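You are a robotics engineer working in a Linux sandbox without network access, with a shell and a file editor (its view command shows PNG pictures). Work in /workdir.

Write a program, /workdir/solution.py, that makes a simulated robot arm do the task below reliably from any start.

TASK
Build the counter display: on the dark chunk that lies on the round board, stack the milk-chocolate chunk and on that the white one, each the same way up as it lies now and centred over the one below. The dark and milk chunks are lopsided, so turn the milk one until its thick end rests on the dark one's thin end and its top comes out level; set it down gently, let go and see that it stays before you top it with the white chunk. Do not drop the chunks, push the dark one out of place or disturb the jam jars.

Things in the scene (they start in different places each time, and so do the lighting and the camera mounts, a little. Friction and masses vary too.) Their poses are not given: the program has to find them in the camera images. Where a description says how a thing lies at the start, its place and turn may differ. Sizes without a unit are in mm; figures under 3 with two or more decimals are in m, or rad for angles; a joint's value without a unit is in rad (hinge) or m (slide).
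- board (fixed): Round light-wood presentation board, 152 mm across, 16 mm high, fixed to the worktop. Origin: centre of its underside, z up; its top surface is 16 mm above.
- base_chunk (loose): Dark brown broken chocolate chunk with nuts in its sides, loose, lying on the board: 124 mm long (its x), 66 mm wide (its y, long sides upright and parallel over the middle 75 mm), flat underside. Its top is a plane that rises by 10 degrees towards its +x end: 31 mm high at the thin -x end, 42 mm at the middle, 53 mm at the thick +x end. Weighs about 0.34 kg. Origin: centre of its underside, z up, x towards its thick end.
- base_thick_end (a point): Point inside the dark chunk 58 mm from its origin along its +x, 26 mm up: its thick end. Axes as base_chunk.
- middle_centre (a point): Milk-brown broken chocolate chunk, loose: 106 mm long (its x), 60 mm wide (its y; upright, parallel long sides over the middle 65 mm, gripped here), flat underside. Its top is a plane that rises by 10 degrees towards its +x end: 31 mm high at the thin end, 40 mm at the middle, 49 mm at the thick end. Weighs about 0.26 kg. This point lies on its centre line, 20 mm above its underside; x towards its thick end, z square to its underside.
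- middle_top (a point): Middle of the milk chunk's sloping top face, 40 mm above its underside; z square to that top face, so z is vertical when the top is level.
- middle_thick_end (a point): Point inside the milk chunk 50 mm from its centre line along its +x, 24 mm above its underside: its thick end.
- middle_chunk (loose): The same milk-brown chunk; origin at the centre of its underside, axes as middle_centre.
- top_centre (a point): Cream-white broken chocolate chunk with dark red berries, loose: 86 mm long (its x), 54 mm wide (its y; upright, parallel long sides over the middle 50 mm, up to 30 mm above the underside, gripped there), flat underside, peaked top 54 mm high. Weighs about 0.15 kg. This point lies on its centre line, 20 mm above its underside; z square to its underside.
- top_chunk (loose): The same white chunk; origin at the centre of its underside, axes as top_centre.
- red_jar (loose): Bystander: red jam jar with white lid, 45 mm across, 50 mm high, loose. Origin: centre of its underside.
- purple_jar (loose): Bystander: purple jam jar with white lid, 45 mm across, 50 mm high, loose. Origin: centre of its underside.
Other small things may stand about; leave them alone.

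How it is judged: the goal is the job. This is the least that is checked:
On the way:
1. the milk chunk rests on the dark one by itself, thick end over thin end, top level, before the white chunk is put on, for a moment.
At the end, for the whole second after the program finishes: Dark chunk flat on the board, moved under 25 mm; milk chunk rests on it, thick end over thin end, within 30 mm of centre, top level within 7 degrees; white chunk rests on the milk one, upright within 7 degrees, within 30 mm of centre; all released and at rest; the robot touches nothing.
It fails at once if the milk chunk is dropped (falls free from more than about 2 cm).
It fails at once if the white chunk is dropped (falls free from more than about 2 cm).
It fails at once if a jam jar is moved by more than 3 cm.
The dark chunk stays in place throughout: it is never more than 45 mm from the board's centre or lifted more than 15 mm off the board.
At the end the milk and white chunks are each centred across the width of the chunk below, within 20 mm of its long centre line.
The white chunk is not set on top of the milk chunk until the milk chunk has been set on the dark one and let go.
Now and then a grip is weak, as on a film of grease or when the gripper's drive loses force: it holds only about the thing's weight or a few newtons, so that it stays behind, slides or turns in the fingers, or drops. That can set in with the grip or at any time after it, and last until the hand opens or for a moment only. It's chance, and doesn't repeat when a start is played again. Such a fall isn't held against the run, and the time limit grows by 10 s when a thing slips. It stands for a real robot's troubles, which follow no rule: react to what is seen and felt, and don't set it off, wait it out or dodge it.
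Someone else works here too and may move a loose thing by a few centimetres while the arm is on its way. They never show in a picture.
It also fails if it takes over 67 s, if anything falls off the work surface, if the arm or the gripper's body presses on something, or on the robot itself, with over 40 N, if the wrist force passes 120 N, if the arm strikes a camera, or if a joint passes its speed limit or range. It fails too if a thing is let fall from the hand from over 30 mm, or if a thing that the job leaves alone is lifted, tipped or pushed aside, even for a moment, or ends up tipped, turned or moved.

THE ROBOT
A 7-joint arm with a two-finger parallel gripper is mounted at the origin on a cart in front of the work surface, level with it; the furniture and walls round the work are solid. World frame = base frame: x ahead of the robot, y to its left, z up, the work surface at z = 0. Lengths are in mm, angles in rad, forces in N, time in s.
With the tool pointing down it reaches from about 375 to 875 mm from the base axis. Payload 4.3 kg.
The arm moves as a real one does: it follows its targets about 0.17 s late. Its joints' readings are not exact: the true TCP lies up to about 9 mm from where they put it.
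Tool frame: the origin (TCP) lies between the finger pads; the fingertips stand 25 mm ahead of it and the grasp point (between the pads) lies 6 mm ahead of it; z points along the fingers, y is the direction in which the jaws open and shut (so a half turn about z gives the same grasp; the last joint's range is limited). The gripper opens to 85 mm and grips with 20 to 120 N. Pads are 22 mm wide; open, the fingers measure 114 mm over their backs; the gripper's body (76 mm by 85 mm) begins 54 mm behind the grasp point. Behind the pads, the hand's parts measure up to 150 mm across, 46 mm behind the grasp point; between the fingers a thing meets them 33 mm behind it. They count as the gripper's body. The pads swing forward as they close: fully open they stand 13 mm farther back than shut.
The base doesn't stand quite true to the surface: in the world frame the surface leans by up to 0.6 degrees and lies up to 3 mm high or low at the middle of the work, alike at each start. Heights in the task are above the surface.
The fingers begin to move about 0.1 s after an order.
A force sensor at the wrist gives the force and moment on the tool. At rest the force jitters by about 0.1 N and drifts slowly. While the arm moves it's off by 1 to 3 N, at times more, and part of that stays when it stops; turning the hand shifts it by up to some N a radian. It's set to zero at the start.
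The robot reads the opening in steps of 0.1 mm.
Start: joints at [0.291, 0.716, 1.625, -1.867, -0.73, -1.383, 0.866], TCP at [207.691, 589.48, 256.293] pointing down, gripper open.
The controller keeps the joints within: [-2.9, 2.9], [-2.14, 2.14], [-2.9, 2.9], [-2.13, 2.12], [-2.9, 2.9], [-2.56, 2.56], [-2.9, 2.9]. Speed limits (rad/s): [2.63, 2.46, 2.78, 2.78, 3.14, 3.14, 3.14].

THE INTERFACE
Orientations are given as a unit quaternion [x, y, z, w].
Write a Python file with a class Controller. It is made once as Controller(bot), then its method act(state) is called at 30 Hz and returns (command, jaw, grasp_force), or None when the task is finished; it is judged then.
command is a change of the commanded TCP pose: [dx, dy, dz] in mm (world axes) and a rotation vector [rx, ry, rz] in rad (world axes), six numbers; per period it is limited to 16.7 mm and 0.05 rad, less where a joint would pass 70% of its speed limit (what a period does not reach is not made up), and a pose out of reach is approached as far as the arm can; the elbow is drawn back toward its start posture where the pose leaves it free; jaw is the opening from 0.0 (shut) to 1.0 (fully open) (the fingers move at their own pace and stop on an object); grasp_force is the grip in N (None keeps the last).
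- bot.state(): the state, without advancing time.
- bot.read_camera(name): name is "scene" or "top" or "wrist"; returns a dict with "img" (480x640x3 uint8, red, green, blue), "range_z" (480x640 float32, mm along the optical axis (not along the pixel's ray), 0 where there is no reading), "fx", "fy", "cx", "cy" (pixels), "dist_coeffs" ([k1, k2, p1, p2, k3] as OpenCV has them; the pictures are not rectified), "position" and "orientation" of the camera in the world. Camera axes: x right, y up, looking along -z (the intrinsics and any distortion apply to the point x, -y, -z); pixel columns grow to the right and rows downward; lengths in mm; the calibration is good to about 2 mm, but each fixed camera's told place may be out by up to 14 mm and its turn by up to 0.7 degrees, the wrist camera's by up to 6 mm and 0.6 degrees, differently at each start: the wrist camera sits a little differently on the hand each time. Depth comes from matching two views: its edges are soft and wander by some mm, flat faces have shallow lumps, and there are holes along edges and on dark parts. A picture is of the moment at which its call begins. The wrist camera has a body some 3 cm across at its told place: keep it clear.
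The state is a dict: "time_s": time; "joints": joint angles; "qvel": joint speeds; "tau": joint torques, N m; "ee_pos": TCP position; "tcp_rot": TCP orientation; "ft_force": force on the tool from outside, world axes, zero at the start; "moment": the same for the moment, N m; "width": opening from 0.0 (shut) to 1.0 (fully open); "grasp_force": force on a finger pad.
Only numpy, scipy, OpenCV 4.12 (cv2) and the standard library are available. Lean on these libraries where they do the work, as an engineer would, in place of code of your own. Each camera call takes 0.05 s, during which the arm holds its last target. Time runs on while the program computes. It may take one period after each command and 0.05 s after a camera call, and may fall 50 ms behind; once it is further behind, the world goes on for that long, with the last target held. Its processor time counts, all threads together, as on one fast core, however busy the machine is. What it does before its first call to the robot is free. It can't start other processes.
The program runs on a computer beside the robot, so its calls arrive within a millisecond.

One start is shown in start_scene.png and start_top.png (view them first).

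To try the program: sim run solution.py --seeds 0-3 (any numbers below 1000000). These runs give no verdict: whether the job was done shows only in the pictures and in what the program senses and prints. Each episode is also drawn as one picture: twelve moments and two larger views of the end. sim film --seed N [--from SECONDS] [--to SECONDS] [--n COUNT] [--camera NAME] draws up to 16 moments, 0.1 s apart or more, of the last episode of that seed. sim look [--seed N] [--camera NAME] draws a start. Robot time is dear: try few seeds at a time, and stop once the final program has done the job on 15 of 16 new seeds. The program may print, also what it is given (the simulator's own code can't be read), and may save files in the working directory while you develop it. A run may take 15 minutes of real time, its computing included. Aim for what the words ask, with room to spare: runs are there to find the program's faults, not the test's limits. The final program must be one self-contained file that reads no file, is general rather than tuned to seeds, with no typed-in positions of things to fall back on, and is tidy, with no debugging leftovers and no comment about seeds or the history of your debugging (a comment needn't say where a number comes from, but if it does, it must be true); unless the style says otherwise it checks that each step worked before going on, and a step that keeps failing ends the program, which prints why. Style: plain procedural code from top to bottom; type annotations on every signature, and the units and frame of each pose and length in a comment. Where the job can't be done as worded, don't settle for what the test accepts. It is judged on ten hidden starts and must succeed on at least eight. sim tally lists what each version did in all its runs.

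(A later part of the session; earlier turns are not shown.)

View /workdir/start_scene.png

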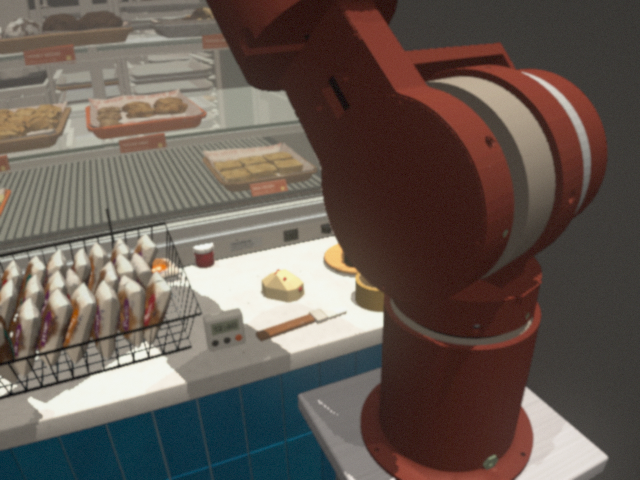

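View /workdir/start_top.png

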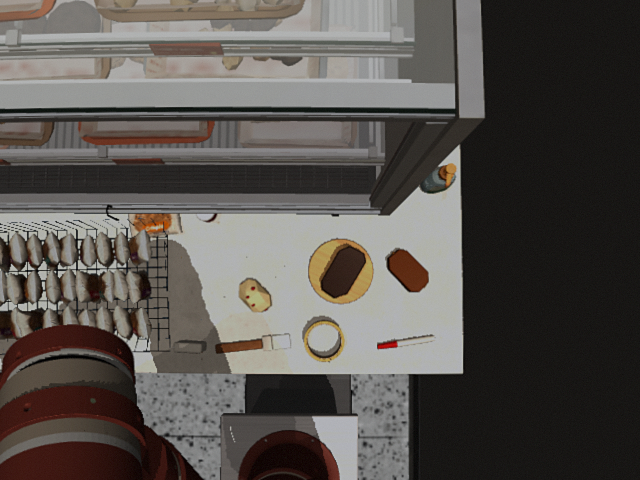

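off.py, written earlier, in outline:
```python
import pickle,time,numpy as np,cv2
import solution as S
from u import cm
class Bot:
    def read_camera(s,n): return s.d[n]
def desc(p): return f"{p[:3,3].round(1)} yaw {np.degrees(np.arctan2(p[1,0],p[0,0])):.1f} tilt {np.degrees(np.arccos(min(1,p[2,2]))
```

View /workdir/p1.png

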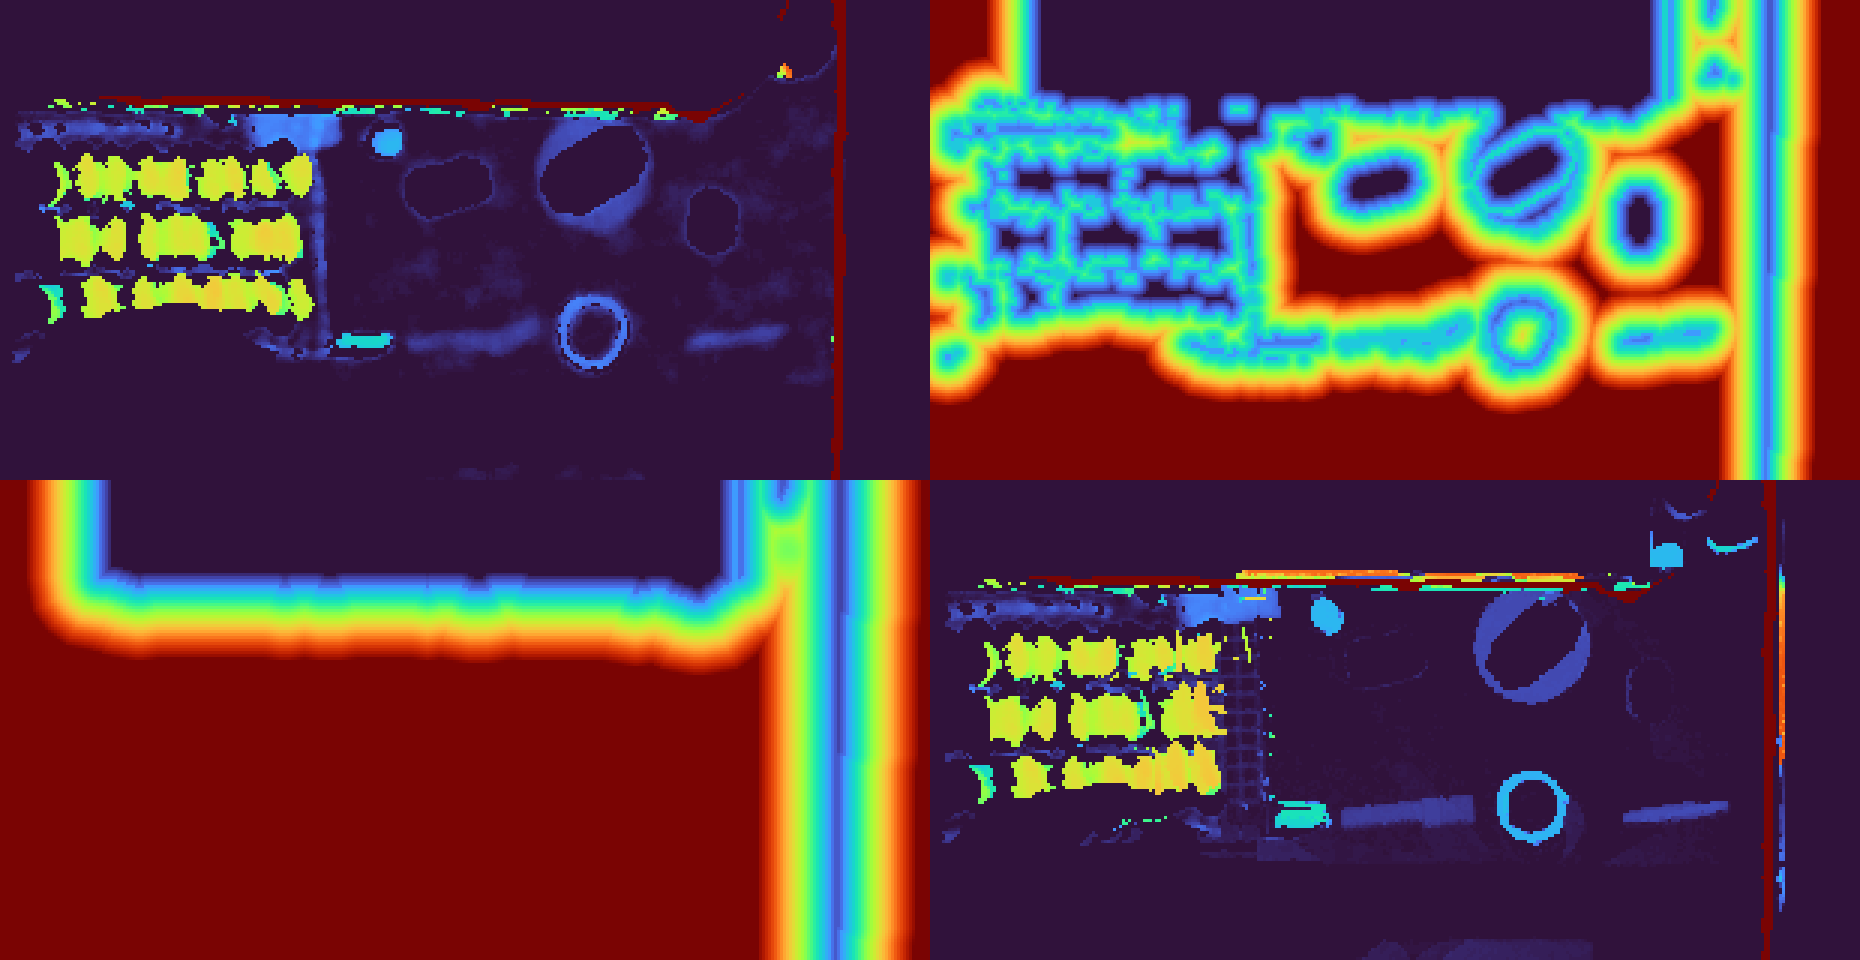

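```bash
cd /workdir; cat > dev_tail.py <<'E'


# ======== development logging
import pickle, time, inspect as _i
np.set_printoptions(precision=2,suppress=True,linewidth=170)
_W=[None];_shots=[];_log=[]
def _d(p): return f"{p[:3,3].round(1)} yaw {np.degrees(np.arctan2(p[1,0],p[0,0])):.1f} tilt {np.degrees(np.arccos(min(1,abs(p[2,2])))):.1f}"
def _p(*a): print(f"{_W[0].state['time_s']:5.1f}",*a)
def _wrap(n,show):
    f=globals()[n]
    def g(*a,**k):
        r=f(*a,**k);show(r,*a,**k);return r
    globals()[n]=g
_wrap('refine',lambda r,w,s,n,g,st:_p('  refine',n,_d(r[0]),round(r[1],2),'moved',np.round(difference(g,r[0]),2)))
_wrap('search',lambda r,w,s,n,tilted=False:_p('  search',n,tilted,_d(r[0]),round(r[1],2)))
_wrap('plan_transfer',lambda r,w,n:_p('PLAN',n,r.pick,r.place,'open',round(r.opening),'gap',round(r.clearance,1),'g',_d(r.grasp_in_chunk),'turn',round(r.turn,2)))
_wrap('measure_held',lambda r,w,s:_p('  held',_d(w.held_in_tool),np.round(r,2),'w',round(w.state['width']*85,1),'F',w.state['ft_force'],round(w.state['grasp_force'])))
_wrap('seat_fault',lambda r,w,n:r is None and _p('  seat',n,_d(np.linalg.inv(seat(w,n,0.))@w.chunks[n])))
_f=follow
def follow(w,path,times,lim,ramp):
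    t=w.state['time_s'];pred=predict_joints(w,w.state['joints'],np.vstack([path,path[-1:]])[None])[0,-1]
    r=yield from _f(w,path,times,lim,ramp)
    e=np.round(difference(tcp_pose(w.state),hand_to_pose(path[-1])),2)
    if len(path)>2 or r or e[0]>2: _p('move',round(w.state['time_s']-t,1),path[-1],'err',e,'TOUCH' if r else '',*(('q',w.state['joints'][[2,3,6]],pred[[2,3,6]]) if len(path)>2 else (w.state['ft_force'],)))
    return r
class _Bot:
    def __init__(s,b): s.b=b
    def state(s): return s.b.state()
    def read_camera(s,n):
        r=s.b.read_camera(n);w=_W[0];_shots.append(dict(name=n,raw=r,st=w.state,chunks=dict(w.chunks),held=w.held,floor=w.floor,shift=w.camera_shift,hit=w.held_in_tool.copy()));return r
_C=Controller
class Controller(_C):
    def __init__(s,bot):
        _C.__init__(s,_Bot(bot));_W[0]=s.world
    def act(s,st):
        _log.append(st|{'open':s.world.opening,'held':s.world.held})
        r=_C.act(s,st)
        if r is None:
            f=f'd/r{int(time.time())%1000000}.pkl';_p('END',f,'shift',round(s.world.camera_shift,1));pickle.dump((_log,_shots,s.world.heights,s.world.walls),open(f,'wb'))
        return r
E
cat > dev.sh <<'E'
cat solution.py dev_tail.py > dev.py; sim run dev.py --seeds $1
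E
bash dev.sh 1-2
```

```text
seed 1: ran (11.49 s, 0.74 s of it while the program computed)
  peaks (forces smoothed over 0.04 s; joint_speed as a share of its limit): {'wrist_N': 2.53, 'joint_speed': 0.62}
  printed:
      0.0   search dark False [ 492.  -130.7   15.4] yaw 2.2 tilt 0.0 0.92
      0.0   search milk False [477.4 129.3  -2. ] yaw -81.8 tilt 0.0 0.74
      0.0   search white False [ 471.  -310.2   -3.2] yaw 166.8 tilt 0.0 0.67
      4.8 move 4.8 [522.   -85.67 185.41  -2.2    0.     0.  ] err [2.13 0.  ]  q [ 2.48 -2.02  2.08] [ 2.55 -2.03  2.14]
      4.8   refine dark [ 505.1 -152.1   17.9] yaw 11.0 tilt 1.2 1.0 moved [25.27  0.15]
      4.8 PLAN milk [490.88 105.67  31.45   1.71  -0.08  -0.01] [ 496.18 -154.14   90.87    0.19    0.03   -0.11] open 85 gap 32.0 g [ 2.2  0.  32. ] yaw 180.0 tilt 4.6 turn 3.14
      8.5 move 3.7 [470.56  62.83 169.48   1.4    0.     0.  ] err [21.93  0.02]  q [ 2.89 -2.13 -0.84] [ 3.51 -2.12 -0.48]
      9.1 move 0.6 [470.56  62.83 169.48   1.4    0.     0.  ] err [16.53  0.02]  [0.26 0.3  0.04]
      9.7 move 0.5 [470.56  62.83 169.48   1.4    0.     0.  ] err [15.94  0.02]  [0.29 0.12 0.1 ]
     10.2 move 0.5 [470.56  62.83 169.48   1.4    0.     0.  ] err [17.29  0.02]  [0.43 0.43 0.25]
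    stopped: the arm stays 17 mm and 0.02 rad short of its goal
     10.2 END d/r215458.pkl shift 0.0
seed 2: ran (40.12 s, 1.95 s of it while the program computed)
  peaks (forces smoothed over 0.04 s; joint_speed as a share of its limit): {'wrist_N': 85.43, 'joint_speed': 0.47}; upsets: ['middle_chunk was moved 19 mm at 5.9 s']
  printed:
      0.0   search dark False [494.9 -62.1  15.5] yaw -44.9 tilt 0.1 0.91
      0.0   search milk False [ 483.2 -271.8    0. ] yaw -121.3 tilt 0.0 0.97
      0.0   search white False [0. 0. 0.] yaw 0.0 tilt 0.0 0.0
      4.1 move 4.1 [524.86 -17.06 185.5   -1.8    0.     0.  ] err [0.89 0.  ]  q [ 0.98 -2.11  2.36] [ 1.02 -2.12  2.38]
      4.1   refine dark [476.  -70.1  11.7] yaw -47.0 tilt 0.3 0.82 moved [20.9   0.04]
      4.1 PLAN milk [ 463.63 -280.91   26.91    1.02   -0.15    0.09] [471.41 -65.48  84.88  -0.82   0.    -0.  ] open 85 gap 32.0 g [ 1.3  0.  31.9] yaw 180.0 tilt 9.7 turn 3.14
      7.7 move 3.6 [ 404.29 -324.81  165.06    1.      0.      0.  ] err [1.19 0.  ]  q [ 0.84 -2.12 -1.11] [ 0.83 -2.12 -1.11]
      7.7   refine milk [ 486.2 -291.1   -6.7] yaw -122.6 tilt 0.1 1.0 moved [24.76  0.02]
      7.7 PLAN milk [ 485.59 -292.2    25.15    1.     -0.14    0.09] [471.41 -65.48  84.88  -0.82   0.    -0.  ] open 85 gap 23.9 g [ 1.3  0.  31.9] yaw 180.0 tilt 9.7 turn 3.14
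      9.0 move 1.4 [ 491.34 -283.29   86.23    1.     -0.14    0.09] err [1.9 0. ]  q [ 0.68 -2.02 -0.64] [ 0.68 -2.02 -0.64]
      9.0   refine milk [ 487.8 -291.3   -7.3] yaw -125.4 tilt 0.3 1.0 moved [1.69 0.05]
     10.4 move 1.4 [ 487.1  -292.2    24.56    0.95   -0.14    0.1 ] err [2.65 0.  ]  [-0.16 -0.17  0.1 ]
     11.1 move 0.3 [ 487.33 -291.54   41.63    0.95   -0.14    0.1 ] err [16.44  0.  ] TOUCH [-0.13 -0.07 -2.67]
    the hand met something on its way
     11.6 move 0.5 [ 485.74 -290.68   28.88    0.95   -0.14    0.1 ] err [2.7 0. ]  [ 0.03  0.06 -2.54]
     12.4 move 0.7 [ 485.74 -290.68   13.88    0.95   -0.14    0.1 ] err [9.73 0.01] TOUCH [ 2.33  4.86 34.41]
     13.7 move 1.0 [ 488.05 -282.85   83.29    0.95   -0.14    0.11] err [2.66 0.  ]  [ 0.06 -0.22  0.07]
     15.3 move 1.2 [ 422.91 -292.41  161.99    0.6     0.      0.  ] err [1.87 0.  ]  q [ 0.69 -2.09 -0.71] [ 0.74 -2.1  -0.69]
     15.3   refine milk [ 483.5 -293.8   -7.3] yaw -125.6 tilt 0.3 1.0 moved [1.71 0.  ]
    the milk chunk is not in place: it is off its seat by (156, -147, -88) mm
     15.3 PLAN milk [ 482.89 -294.8    24.59    0.95   -0.14    0.1 ] [471.41 -65.48  84.88  -0.82   0.    -0.  ] open 85 gap 22.4 g [ 1.3  0.  31.9] yaw 180.0 tilt 9.7 turn 3.14
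     16.7 move 1.4 [ 489.29 -286.06   85.63    0.95   -0.14    0.1 ] err [2.03 0.  ]  q [ 0.63 -2.   -0.63] [ 0.63 -2.   -0.63]
     16.7   refine milk [ 485.2 -294.8   -7.3] yaw -127.0 tilt 0.4 1.0 moved [1.99 0.03]
     18.8 move 0.3 [ 484.61 -295.97   41.26    0.92   -0.14    0.11] err [16.54  0.  ] TOUCH [-0.19 -0.03 -2.56]
    the hand met something on its way
     19.3 move 0.5 [ 484.   -295.7    28.86    0.92   -0.14    0.11] err [2.46 0.  ]  [ 0.17 -0.12 -2.36]
     20.1 move 0.8 [ 484.   -295.7    13.86    0.92   -0.14    0.11] err [9.3  0.01] TOUCH [ 0.52 14.76 83.13]
     21.3 move 0.9 [ 487.76 -288.91   83.2     0.92   -0.14    0.11] err [2.37 0.  ]  [-0.13  0.03  0.31]
     23.0 move 1.2 [ 421.85 -296.9   161.92    0.6     0.      0.  ] err [1.82 0.  ]  q [ 0.66 -2.08 -0.73] [ 0.69 -2.09 -0.72]
     23.0   refine milk [ 482.5 -297.7   -7.4] yaw -127.3 tilt 0.4 1.0 moved [1.23 0.  ]
    the milk chunk is not in place: it is off its seat by (158, -151, -89) mm
     23.0 PLAN milk [ 481.87 -298.59   24.45    0.92   -0.14    0.11] [471.41 -65.48  84.88  -0.82   0.    -0.  ] open 85 gap 22.6 g [ 1.3  0.  31.9] yaw 180.0 tilt 9.7 turn 3.14
     24.4 move 1.4 [ 488.57 -289.94   85.48    0.92   -0.14    0.11] err [2.09 0.  ]  q [ 0.6  -1.99 -0.63] [ 0.6  -1.98 -0.63]
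     24.4   refine milk [ 484.2 -299.5   -7.3] yaw -128.3 tilt 0.4 1.0 moved [2.44 0.02]
     26.5 move 0.3 [ 483.64 -300.71   41.27    0.9    -0.14    0.11] err [16.63  0.  ] TOUCH [-0.27 -0.13 -2.59]
    the hand met something on its way
     27.0 move 0.5 [ 483.15 -300.48   28.91    0.9    -0.14    0.11] err [2.6 0. ]  [-0.18  0.11 -2.48]
     27.8 move 0.8 [ 483.15 -300.48   13.91    0.9    -0.14    0.11] err [9.28 0.01] TOUCH [-0.15 15.1  84.93]
     29.1 move 1.0 [ 487.29 -293.73   83.29    0.9    -0.14    0.12] err [2.62 0.  ]  [-0.1  -0.32  0.06]
     30.7 move 1.2 [ 421.   -301.54  161.96    0.6     0.      0.  ] err [3.06 0.  ]  q [ 0.65 -2.07 -0.75] [ 0.67 -2.08 -0.74]
     30.7   refine milk [ 481.4 -302.5   -7.4] yaw -129.6 tilt 0.5 1.0 moved [1.23 0.02]
    the milk chunk is not in place: it is off its seat by (161, -155, -89) mm
     30.7 PLAN milk [ 480.2  -304.04   24.57    0.88   -0.07    0.06] [470.79 -64.82  84.84  -0.82  -0.06  -0.06] open 85 gap 32.0 g [ 2.2  0.  32. ] yaw 180.0 tilt 4.6 turn 3.14
     32.0 move 1.3 [ 483.72 -299.88   86.33    0.88   -0.07    0.06] err [3.31 0.01]  q [ 0.62 -1.99 -0.72] [ 0.62 -1.99 -0.71]
     32.0   refine milk [ 483.2 -303.9   -7.6] yaw -130.2 tilt 0.4 1.0 moved [2.27 0.01]
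     34.6 move 0.3 [ 481.64 -305.47   42.42    0.87   -0.07    0.06] err [16.69  0.  ] TOUCH [-0.34 -0.07 -2.49]
    the hand met something on its way
     35.9 move 0.8 [ 480.88 -305.23   15.15    0.87   -0.07    0.06] err [9.14 0.  ] TOUCH [-6.18 16.16 78.9 ]
     37.1 move 0.9 [ 481.73 -302.67   85.2     0.86   -0.07    0.06] err [2.21 0.  ]  [ 0.1  -0.01 -0.06]
     38.8 move 1.2 [ 419.35 -305.33  161.68    0.6     0.      0.  ] err [2.75 0.  ]  q [ 0.64 -2.07 -0.76] [ 0.66 -2.07 -0.75]
     38.8   refine milk [ 480.  -306.3   -7.4] yaw -130.6 tilt 0.4 1.0 moved [1.47 0.01]
    the milk chunk is not in place: it is off its seat by (162, -158, -90) mm
    stopped: the milk chunk is not in place after 4 attempts
     38.8 END d/r215484.pkl shift 0.0
seed 1 drawn, picture: /workdir/pics/film_5_1.png
seed 2 drawn, picture: /workdir/pics/film_5_2.png
2 run
```

```bash
cd /workdir; cat > tr.py <<'E'
import pickle,sys,numpy as np
np.set_printoptions(precision=1,suppress=True,linewidth=170)
log=pickle.load(open(sys.argv[1],'rb'))[0]
for s in log:
    if float(sys.argv[2])<=s['time_s']<=float(sys.argv[3]): print(f"{s['time_s']:.2f}",s['ee_pos'],s['ft_force'],np.round(s['moment']*100),f"w {s['width']*85:.1f} g {s['grasp_force']:.1f} qv {abs(s['qvel']).max():.3f}",s['open'],s['held'])
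E
python tr.py d/r215484.pkl 9.9 12.9;  python tr.py d/r215484.pkl 19.7 20.3
```

View /workdir/pics/film_5_2.png

```text
9.91 [ 489.  -289.1   46.6] [ 0.  -0.6  0.2] [10. -6. -1.] w 85.1 g 0.0 qv 0.138 85.0 None
9.94 [ 488.8 -289.4   44.5] [-0.2 -0.7 -0.1] [10. -7. -0.] w 85.1 g 0.0 qv 0.137 85.0 None
9.97 [ 488.5 -289.7   42.3] [ 0.1 -0.6  0.6] [11. -6. -0.] w 85.1 g 0.0 qv 0.137 85.0 None
10.01 [ 488.3 -289.9   40. ] [-0.5  0.2  0.8] [10. -7. -0.] w 85.1 g 0.0 qv 0.138 85.0 None
10.04 [ 488.  -290.1   37.8] [-0.1  0.2  0.7] [ 9. -7.  0.] w 85.1 g 0.0 qv 0.137 85.0 None
10.07 [ 487.6 -290.3   35.4] [-0.  -0.5  0.5] [10. -7.  1.] w 85.1 g 0.0 qv 0.135 85.0 None
10.11 [ 487.3 -290.4   33.1] [ 0.2 -0.5  0. ] [10. -7. -0.] w 85.1 g 0.0 qv 0.128 85.0 None
10.14 [ 486.9 -290.5   30.8] [ 0.  -0.2 -0.2] [10. -7. -0.] w 85.1 g 0.0 qv 0.120 85.0 None
10.18 [ 486.4 -290.6   28.7] [-0.  -0.3 -0. ] [10. -8. -0.] w 85.1 g 0.0 qv 0.111 85.0 None
10.21 [ 486.  -290.6   26.8] [-0.2 -0.4 -0.2] [10. -6. -0.] w 85.1 g 0.0 qv 0.097 85.0 None
10.24 [ 485.6 -290.6   25.2] [-0.4 -0.7  0. ] [10. -7. -0.] w 85.1 g 0.0 qv 0.076 85.0 None
10.28 [ 485.3 -290.6   24. ] [-0.1 -0.5 -0.3] [10. -6. -0.] w 85.1 g 0.0 qv 0.055 85.0 None
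10.31 [ 485.1 -290.5   23.2] [-0.1 -0.3 -0.4] [11. -6. -1.] w 85.1 g 0.0 qv 0.034 85.0 None
10.34 [ 485.1 -290.5   22.8] [-0.2 -0.2 -0.2] [11. -6. -0.] w 85.1 g 0.0 qv 0.024 85.0 None
10.38 [ 485.4 -290.5   22.8] [-0.3 -0.1 -0. ] [11. -7. -1.] w 85.1 g 0.0 qv 0.016 85.0 None
10.41 [ 485.7 -290.7   22.9] [-0.2 -0.2  0.1] [11. -7. -0.] w 85.1 g 0.0 qv 0.015 85.0 None
10.44 [ 486.1 -290.8   23. ] [ 0.  -0.2  0.2] [11. -7. -1.] w 85.1 g 0.0 qv 0.015 0 None
10.47 [ 486.4 -291.    23.1] [-0.1 -0.3 -0.1] [10. -7.  0.] w 85.1 g 0.0 qv 0.012 0 None
10.51 [ 486.7 -291.1   23.1] [ 0.  -0.2  0.1] [10. -8. -1.] w 85.1 g 0.0 qv 0.009 0 None
10.54 [ 486.9 -291.2   23.2] [-0.  -0.2 -0.2] [10. -8.  0.] w 81.6 g 0.0 qv 0.006 0 None
10.57 [ 487.  -291.2   23.2] [ 0.  -0.2  0. ] [10. -7. -0.] w 77.3 g 0.0 qv 0.003 0 None
10.61 [ 487.  -291.2   23.2] [-0.1 -0.2  0. ] [10. -8.  1.] w 72.8 g 0.0 qv 0.001 0 None
10.64 [ 487.  -291.2   23.2] [-0.1 -0.2  0.1] [10. -7. -0.] w 68.3 g 0.0 qv 0.001 0 None
10.68 [ 487.  -291.2   23.2] [ 0.5 -0.2  0.2] [ 10. -10.   0.] w 63.6 g 0.0 qv 0.003 0 None
10.71 [ 487.1 -291.3   23.4] [-6.4  8.6 60.2] [ 49. 265. -24.] w 59.5 g 50.2 qv 0.026 0 None
10.74 [ 487.2 -291.4   23.5] [-5.9  7.8 45.3] [ 72. 214. -26.] w 59.4 g 53.2 qv 0.010 0 None
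10.78 [ 487.3 -291.5   23.6] [-4.7  3.2 25.1] [ 46. 161. -15.] w 59.4 g 58.1 qv 0.005 0 None
10.81 [ 487.3 -291.5   23.6] [-3.6  2.  17.8] [ 39. 123. -11.] w 59.3 g 59.7 qv 0.001 0 None
10.84 [ 487.3 -291.5   23.6] [-3.6  2.1 17.9] [ 42. 123. -12.] w 59.3 g 59.7 qv 0.001 0 milk
10.88 [ 487.3 -291.5   23.6] [-3.6  2.1 17.9] [ 43. 122. -12.] w 59.3 g 59.7 qv 0.001 0 milk
10.91 [ 487.3 -291.5   23.6] [-3.6  2.1 17.8] [ 43. 123. -11.] w 59.3 g 59.7 qv 0.001 0 milk
10.94 [ 487.3 -291.5   23.7] [-3.2  1.8 15.2] [ 39. 107. -10.] w 59.3 g 60.3 qv 0.003 0 milk
10.97 [ 487.4 -291.6   23.8] [-0.8  0.3  1.3] [21. 17. -2.] w 59.1 g 63.3 qv 0.009 0 milk
11.01 [ 487.5 -291.7   24.1] [-0.1 -0.2 -2.5] [ 19. -10.  -0.] w 59.1 g 64.1 qv 0.023 0 milk
11.04 [ 487.8 -291.9   24.6] [-0.  -0.2 -2.3] [ 17. -11.  -1.] w 59.1 g 64.1 qv 0.029 0 milk
11.07 [ 488.  -292.1   25. ] [ 0.1 -0.3 -2. ] [ 16. -11.  -0.] w 59.1 g 64.1 qv 0.019 0 milk
11.11 [ 488.  -292.2   25.2] [-0.1 -0.2 -2. ] [ 17. -11.  -0.] w 59.1 g 64.1 qv 0.006 0 milk
11.14 [ 488.  -292.2   25.2] [-0.1 -0.1 -2.7] [ 19. -10.  -0.] w 59.1 g 64.1 qv 0.001 0 milk
11.18 [ 488.  -292.2   25.2] [-0.  -0.1 -2.4] [ 17. -12.  -0.] w 59.1 g 64.1 qv 0.001 0 milk
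11.21 [ 488.  -292.2   25.2] [-0.  -0.2 -2.3] [ 16. -11.   0.] w 59.1 g 64.1 qv 0.001 0 milk
11.24 [ 488.  -292.2   25.2] [-0.1 -0.2 -2.4] [ 18. -11.  -0.] w 59.1 g 64.1 qv 0.001 0 milk
11.28 [ 488.  -292.2   25.2] [-0.1 -0.1 -2.3] [ 17. -11.  -0.] w 59.1 g 64.1 qv 0.001 0 milk
11.31 [ 488.  -292.2   25.2] [ 0.  -0.3 -2.2] [ 16. -12.   0.] w 59.1 g 64.1 qv 0.006 0 milk
11.34 [ 488.  -292.1   25.2] [-0.1 -0.4 -2.5] [ 14. -11.  -0.] w 59.1 g 64.1 qv 0.033 0 milk
11.38 [ 487.8 -291.7   25.1] [-0.2 -0.8 -2.6] [ 14. -11.  -1.] w 59.1 g 64.1 qv 0.066 0 milk
11.41 [ 487.7 -291.    25.2] [ 0.1 -0.4 -2.3] [ 16. -13.  -0.] w 59.1 g 64.1 qv 0.084 0 milk
11.44 [ 487.6 -290.3   25.4] [ 0.1 -0.2 -2.5] [ 17. -12.  -0.] w 59.1 g 64.1 qv 0.084 0 milk
11.47 [ 487.4 -289.6   25.7] [-0.3  0.  -2.4] [ 20. -10.  -1.] w 59.1 g 64.1 qv 0.065 0 milk
11.51 [ 487.4 -289.2   26.2] [-0.2  0.  -2.5] [ 19. -10.  -1.] w 59.1 g 64.1 qv 0.048 0 milk
11.54 [ 487.5 -289.    26.7] [-0.  -0.2 -2.3] [ 19. -10.  -1.] w 59.1 g 64.1 qv 0.033 0 milk
11.57 [ 487.6 -289.    27.2] [ 0.1 -0.1 -2.4] [ 19. -11.  -1.] w 59.1 g 64.1 qv 0.023 0 milk
11.61 [ 487.8 -289.1   27.6] [-0.   0.1 -2.5] [ 18. -12.  -1.] w 59.1 g 64.1 qv 0.016 0 milk
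11.64 [ 487.9 -289.4   27.8] [ 0.   0.1 -2.5] [ 18. -13.   0.] w 59.1 g 64.1 qv 0.015 0 milk
11.68 [ 487.8 -289.7   28. ] [-0.2 -0.3 -2.5] [ 16. -11.  -0.] w 59.1 g 64.1 qv 0.014 0 milk
11.71 [ 487.6 -290.    28.1] [ 0.  -0.1 -2.3] [ 16. -11.  -1.] w 59.1 g 64.1 qv 0.011 0 milk
11.74 [ 487.4 -290.2   28.1] [-0.  -0.1 -2.2] [ 16. -11.   0.] w 59.1 g 64.1 qv 0.010 0 milk
11.78 [ 487.3 -290.4   28.1] [-0.  -0.2 -2.3] [ 16. -10.  -0.] w 59.1 g 64.1 qv 0.008 0 milk
11.81 [ 487.2 -290.5   28.1] [ 0.1 -0.4 -2.4] [ 17. -11.  -0.] w 59.1 g 64.1 qv 0.005 0 milk
11.84 [ 487.2 -290.5   28.1] [ 0.  -0.3 -2.5] [ 16. -11.  -0.] w 59.1 g 64.1 qv 0.001 0 milk
11.88 [ 487.2 -290.5   28.1] [ 0.1 -0.2 -2.4] [ 17. -11.  -0.] w 59.1 g 64.1 qv 0.001 0 milk
11.91 [ 487.2 -290.5   28.1] [ 0.  -0.1 -2.4] [ 17. -11.  -0.] w 59.1 g 64.1 qv 0.001 0 milk
11.94 [ 487.2 -290.5   28.1] [ 0.2 -0.3 -2.3] [ 16. -12.  -0.] w 59.1 g 64.1 qv 0.001 0 milk
11.97 [ 487.1 -290.5   28.1] [ 0.4 -0.2 -2.1] [ 16. -13.  -0.] w 59.1 g 64.1 qv 0.007 0 milk
12.01 [ 486.8 -290.3   27.8] [ 0.3 -0.2 -2. ] [ 17. -14.  -0.] w 59.1 g 64.1 qv 0.042 0 milk
12.04 [ 486.2 -290.3   27.4] [ 0.2  0.1 -2.3] [ 18. -12.   0.] w 59.1 g 64.1 qv 0.030 0 milk
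12.07 [ 485.5 -290.4   26.8] [ 0.3  0.3 -2.4] [ 19. -11.  -0.] w 59.1 g 64.1 qv 0.031 0 milk
12.11 [ 484.7 -290.7   26.1] [ 0.   0.1 -2.6] [ 18. -12.  -1.] w 59.1 g 64.1 qv 0.051 0 milk
12.14 [ 483.9 -291.2   25.4] [-0.1 -0.  -2.7] [ 17. -10.  -1.] w 59.1 g 64.1 qv 0.059 0 milk
12.18 [ 483.3 -291.6   24.6] [-0.  -0.1 -2.6] [16. -9. -1.] w 59.1 g 64.1 qv 0.059 0 milk
12.21 [ 483.  -292.    23.8] [-0.9  2.3 11.6] [15. -6. -1.] w 59.1 g 65.7 qv 0.053 0 milk
12.24 [ 483.  -292.3   23.3] [ 4.6  8.  67.3] [ 69. 102.   9.] w 59.3 g 68.8 qv 0.052 0 milk
12.28 [ 483.  -292.7   23.1] [ 5.1  1.1 54.7] [-160.  -67.   31.] w 59.1 g 64.3 qv 0.041 0 milk
12.31 [ 482.8 -292.8   22.9] [ 1.5  2.2 26.4] [15. 35. -0.] w 59.1 g 60.5 qv 0.005 0 milk
12.34 [ 482.8 -292.8   22.9] [ 2.3  4.6 33.1] [41. 35. -0.] w 59.1 g 61.4 qv 0.004 0 milk
12.38 [ 482.8 -292.8   22.9] [ 2.3  4.9 34.4] [41. 37.  0.] w 59.1 g 61.4 qv 0.001 0 milk
12.41 [ 482.8 -292.8   22.9] [ 2.2  4.6 34.5] [37. 38. -0.] w 59.1 g 61.4 qv 0.001 75.12177985948477 None
12.44 [ 482.8 -292.8   22.9] [ 2.3  4.4 34.3] [35. 39.  0.] w 59.1 g 61.4 qv 0.001 75.12177985948477 None
12.47 [ 482.8 -292.8   22.9] [ 2.2  4.4 34.4] [35. 40. -0.] w 59.1 g 61.4 qv 0.001 75.12177985948477 None
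12.51 [ 482.6 -292.7   22.8] [ 0.2 -0.7  0.2] [ 8. -8. -1.] w 62.6 g 0.0 qv 0.009 75.12177985948477 None
12.54 [ 482.4 -292.5   22.7] [-0.  -0.  -0.3] [12. -8. -0.] w 67.3 g 0.0 qv 0.013 75.12177985948477 None
12.57 [ 482.1 -292.3   22.6] [ 0.4 -0.1  0. ] [11. -9. -0.] w 71.9 g 0.0 qv 0.021 75.12177985948477 None
12.61 [ 481.8 -292.1   22.5] [-0.1 -0.6  0.1] [ 9. -7. -1.] w 74.7 g 0.0 qv 0.019 75.12177985948477 None
12.64 [ 481.5 -291.9   22.4] [-0.2 -0.3  0.3] [11. -7. -0.] w 75.1 g 0.0 qv 0.021 75.12177985948477 None
12.68 [ 481.3 -291.7   22.3] [-0.1 -0.2  0.2] [11. -7.  0.] w 75.1 g 0.0 qv 0.021 75.12177985948477 None
12.71 [ 481.2 -291.6   22.3] [-0.  -0.4  0.3] [10. -7. -0.] w 75.1 g 0.0 qv 0.017 75.12177985948477 None
12.74 [ 481.1 -291.5   22.3] [ 0.1 -0.2  0.3] [10. -8. -0.] w 75.1 g 0.0 qv 0.012 75.12177985948477 None
12.78 [ 481.  -291.4   22.2] [ 0.1 -0.1  0.1] [10. -8. -1.] w 75.1 g 0.0 qv 0.010 75.12177985948477 None
12.81 [ 481.  -291.3   22.2] [-0.  -0.2  0.2] [10. -7. -0.] w 75.1 g 0.0 qv 0.014 75.12177985948477 None
12.84 [ 480.8 -291.3   22.3] [0.4 0.3 0.1] [12. -9. -1.] w 75.1 g 0.0 qv 0.025 75.12177985948477 None
12.88 [ 480.4 -291.5   22.6] [0.1 0.4 0.1] [ 11. -10.  -0.] w 75.1 g 0.0 qv 0.047 75.12177985948477 None
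19.70 [ 483.9 -295.1   27.2] [ 0.   0.  -2.4] [ 18. -13.  -1.] w 59.1 g 64.2 qv 0.028 0 milk
19.73 [ 483.4 -295.3   26.7] [-0.1  0.  -2.1] [ 18. -12.  -1.] w 59.1 g 64.2 qv 0.034 0 milk
19.77 [ 482.8 -295.7   26. ] [ 0.2 -0.1 -2.1] [ 17. -14.  -0.] w 59.1 g 64.2 qv 0.047 0 milk
19.80 [ 482.2 -296.2   25.3] [-0.1 -0.3 -2.1] [ 16. -11.  -0.] w 59.1 g 64.2 qv 0.058 0 milk
19.83 [ 481.8 -296.6   24.5] [-0.2 -0.5 -2.5] [ 16. -11.  -1.] w 59.1 g 64.2 qv 0.057 0 milk
19.87 [ 481.5 -296.9   23.6] [-0.3  0.  -2.5] [ 16. -12.  -0.] w 59.1 g 64.2 qv 0.050 0 milk
19.90 [ 481.4 -297.3   23.1] [-3.8 19.1 95.3] [ 67. 186. -38.] w 59.3 g 74.1 qv 0.048 0 milk
19.93 [ 481.2 -297.6   22.6] [ 3.5  4.6 44.4] [38. 60.  6.] w 59.1 g 63.5 qv 0.050 0 milk
19.97 [ 481.3 -297.9   22.5] [-0.6 16.  83.2] [175. 240. -32.] w 59.1 g 67.6 qv 0.019 0 milk
20.00 [ 481.3 -297.9   22.5] [ 0.3 13.9 82.1] [141. 222. -27.] w 59.1 g 67.8 qv 0.001 0 milk
20.03 [ 481.2 -297.9   22.5] [ 0.4 14.5 83. ] [150. 221. -27.] w 59.1 g 67.8 qv 0.001 0 milk
20.07 [ 481.2 -297.9   22.5] [ 0.5 14.8 83.1] [153. 221. -28.] w 59.1 g 67.8 qv 0.001 0 milk
20.10 [ 481.2 -297.9   22.5] [ 0.4 14.7 81. ] [157. 218. -28.] w 59.1 g 67.9 qv 0.001 75.12177985948477 None
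20.13 [ 481.3 -297.9   22.5] [ 0.  14.8 74.3] [173. 210. -30.] w 59.1 g 67.2 qv 0.002 75.12177985948477 None
20.17 [ 481.3 -297.9   22.5] [-0.3 14.8 68.8] [189. 204. -31.] w 59.1 g 66.6 qv 0.001 75.12177985948477 None
20.20 [ 481.  -297.9   22.3] [-0.8 -0.2 -0.8] [ 8. -2. -1.] w 62.6 g 0.0 qv 0.012 75.12177985948477 None
20.23 [ 481.  -297.9   22.3] [ 0.3  0.6 -0.3] [13. -8. -0.] w 67.3 g 0.0 qv 0.006 75.12177985948477 None
20.27 [ 481.  -297.9   22.3] [0.2 0.1 0.2] [10. -9.  0.] w 71.9 g 0.0 qv 0.003 75.12177985948477 None
20.30 [ 481.  -297.9   22.3] [-0.2 -0.4  0.2] [ 8. -7. -0.] w 74.7 g 0.0 qv 0.002 75.12177985948477 None
```

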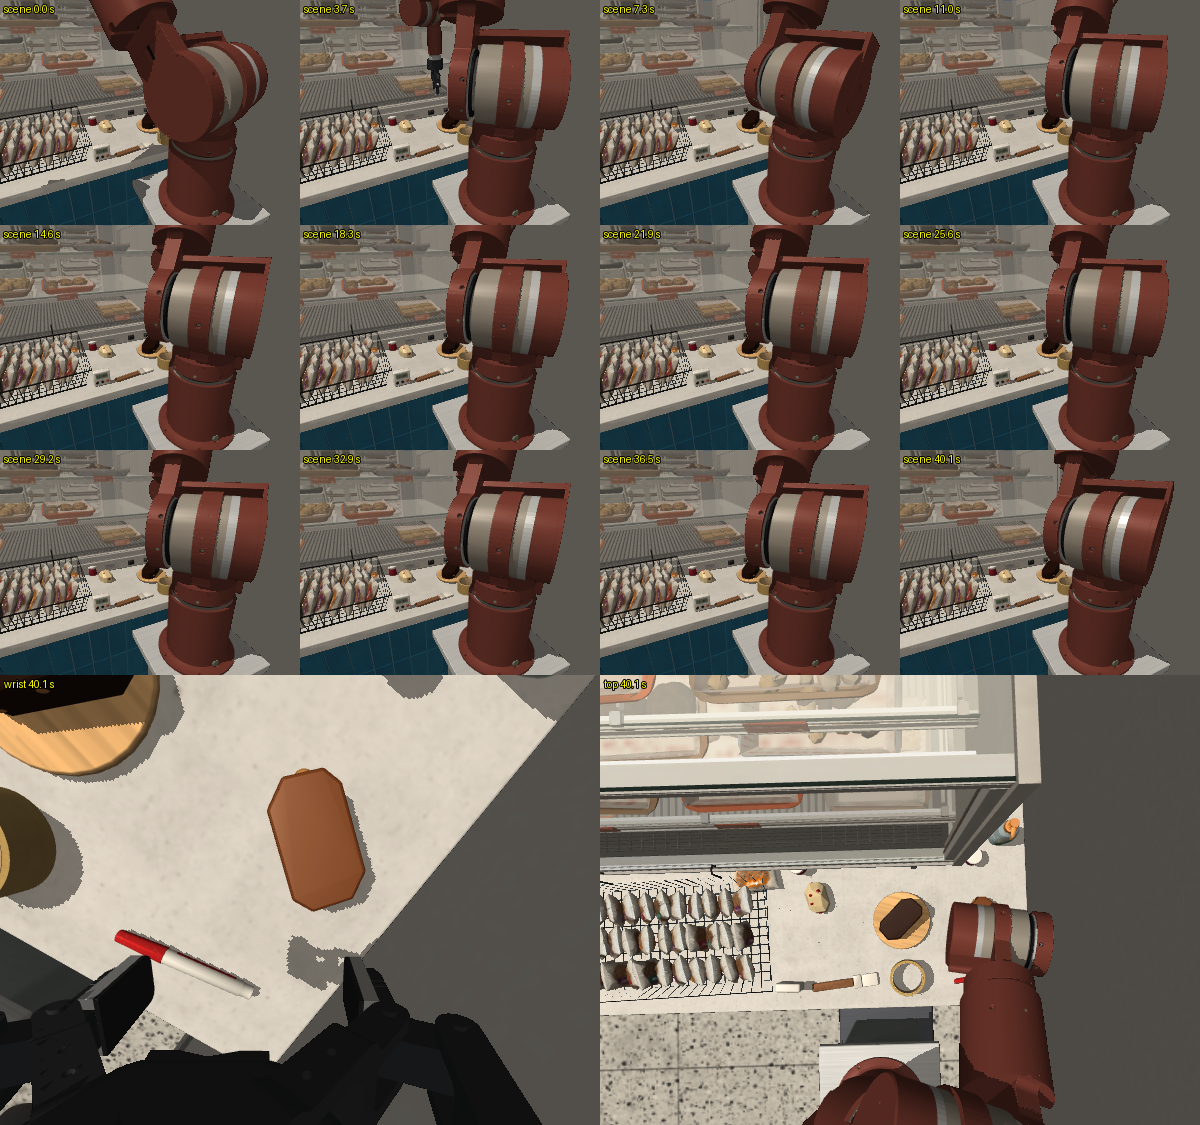

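```bash
cd /workdir; cat > fw.py <<'E'
from off import *
from scipy.optimize import least_squares
from scipy.spatial import ConvexHull
import glob
log,sh=pickle.load(open('d/p1.pkl','rb'));b=Bot();w=S.World(b,sh[0]['st'],sh[0]['st']['joints'])
pts=[];poses=[]
for i in(1,2,3,4):
    b.d=sh[i];w.state=sh[i]['st'];shot=S.look_around(w);p,_=S.refine(w,shot,'white',S.make_pose((475,-243,w.floor)),S.KEEP_FLAT)
    hue,sat,_=np.moveaxis(shot.hsv,-1,0);P=shot.points[shot.solid&(hue>30)&(hue<75)&(sat>.15)];P=P[S.surface_distance('white',p,P)<8];P=P[P[:,2]-w.floor>8]
    pts.append(S.transform(np.linalg.inv(p),P)[::2])
def build(x):
    o=np.array([(-25,-27),(-25,27),(25,-27),(25,27),x[0:2],x[2:4],x[4:6],x[6:8]])
    return np.vstack([np.c_[o,np.zeros(8)],np.c_[o,np.full(8,30)],x[8:11],x[11:14]])
x0=np.r_[-43,-11,-41,13,43,9,40,-13,1,15,54,2,-13,50,np.zeros(16)]
def res(x):
    E=ConvexHull(build(x)).equations;r=[]
    for k,P in enumerate(pts):
        d=x[14+4*k:18+4*k];Q=S.transform(S.make_pose(d[:3],(0,0,d[3]/50)),P);r.append((Q@E[:,:3].T+E[:,3]).max(1))
    return np.r_[np.concatenate(r),(x-x0)*.5]
o=least_squares(res,x0,loss='soft_l1',diff_step=None);print(o.x.round(1),np.std(o.fun),np.std(res(x0)))
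log,shots,_,_=pickle.load(open('d/r215484.pkl','rb'));s=shots[1];b.d={'top':s['raw']};w=S.World(b,s['st'],s['st']['joints']);a=S.levelled_top_shot(w)
m=S.chunk_pixels(w,a,'white');im=s['raw']['img'][...,::-1].copy();im2=im.copy();im2[m]=(0,255,0);im2[~a.valid]=(255,0,0)
cv2.imwrite('m.png',cv2.resize(np.hstack([im[170:400,100:400],im2[170:400,100:400],cm(a.points[170:400,100:400,2],-10,80)]),None,fx=2,fy=2,interpolation=0))
E
python fw.py
```

View /workdir/m.png

```text
[-44.1 -10.7 -37.6  15.1  42.3   7.6  50.6  -5.6   2.9  15.8  57.3   1.4 -15.2  52.    2.1  -0.6   2.2  -1.6   2.1  -0.    1.8   0.4   1.7   1.7   1.5   2.4   1.6   1.9
   1.5   0.5] 0.7490277532790806 1.1901294756538465
```

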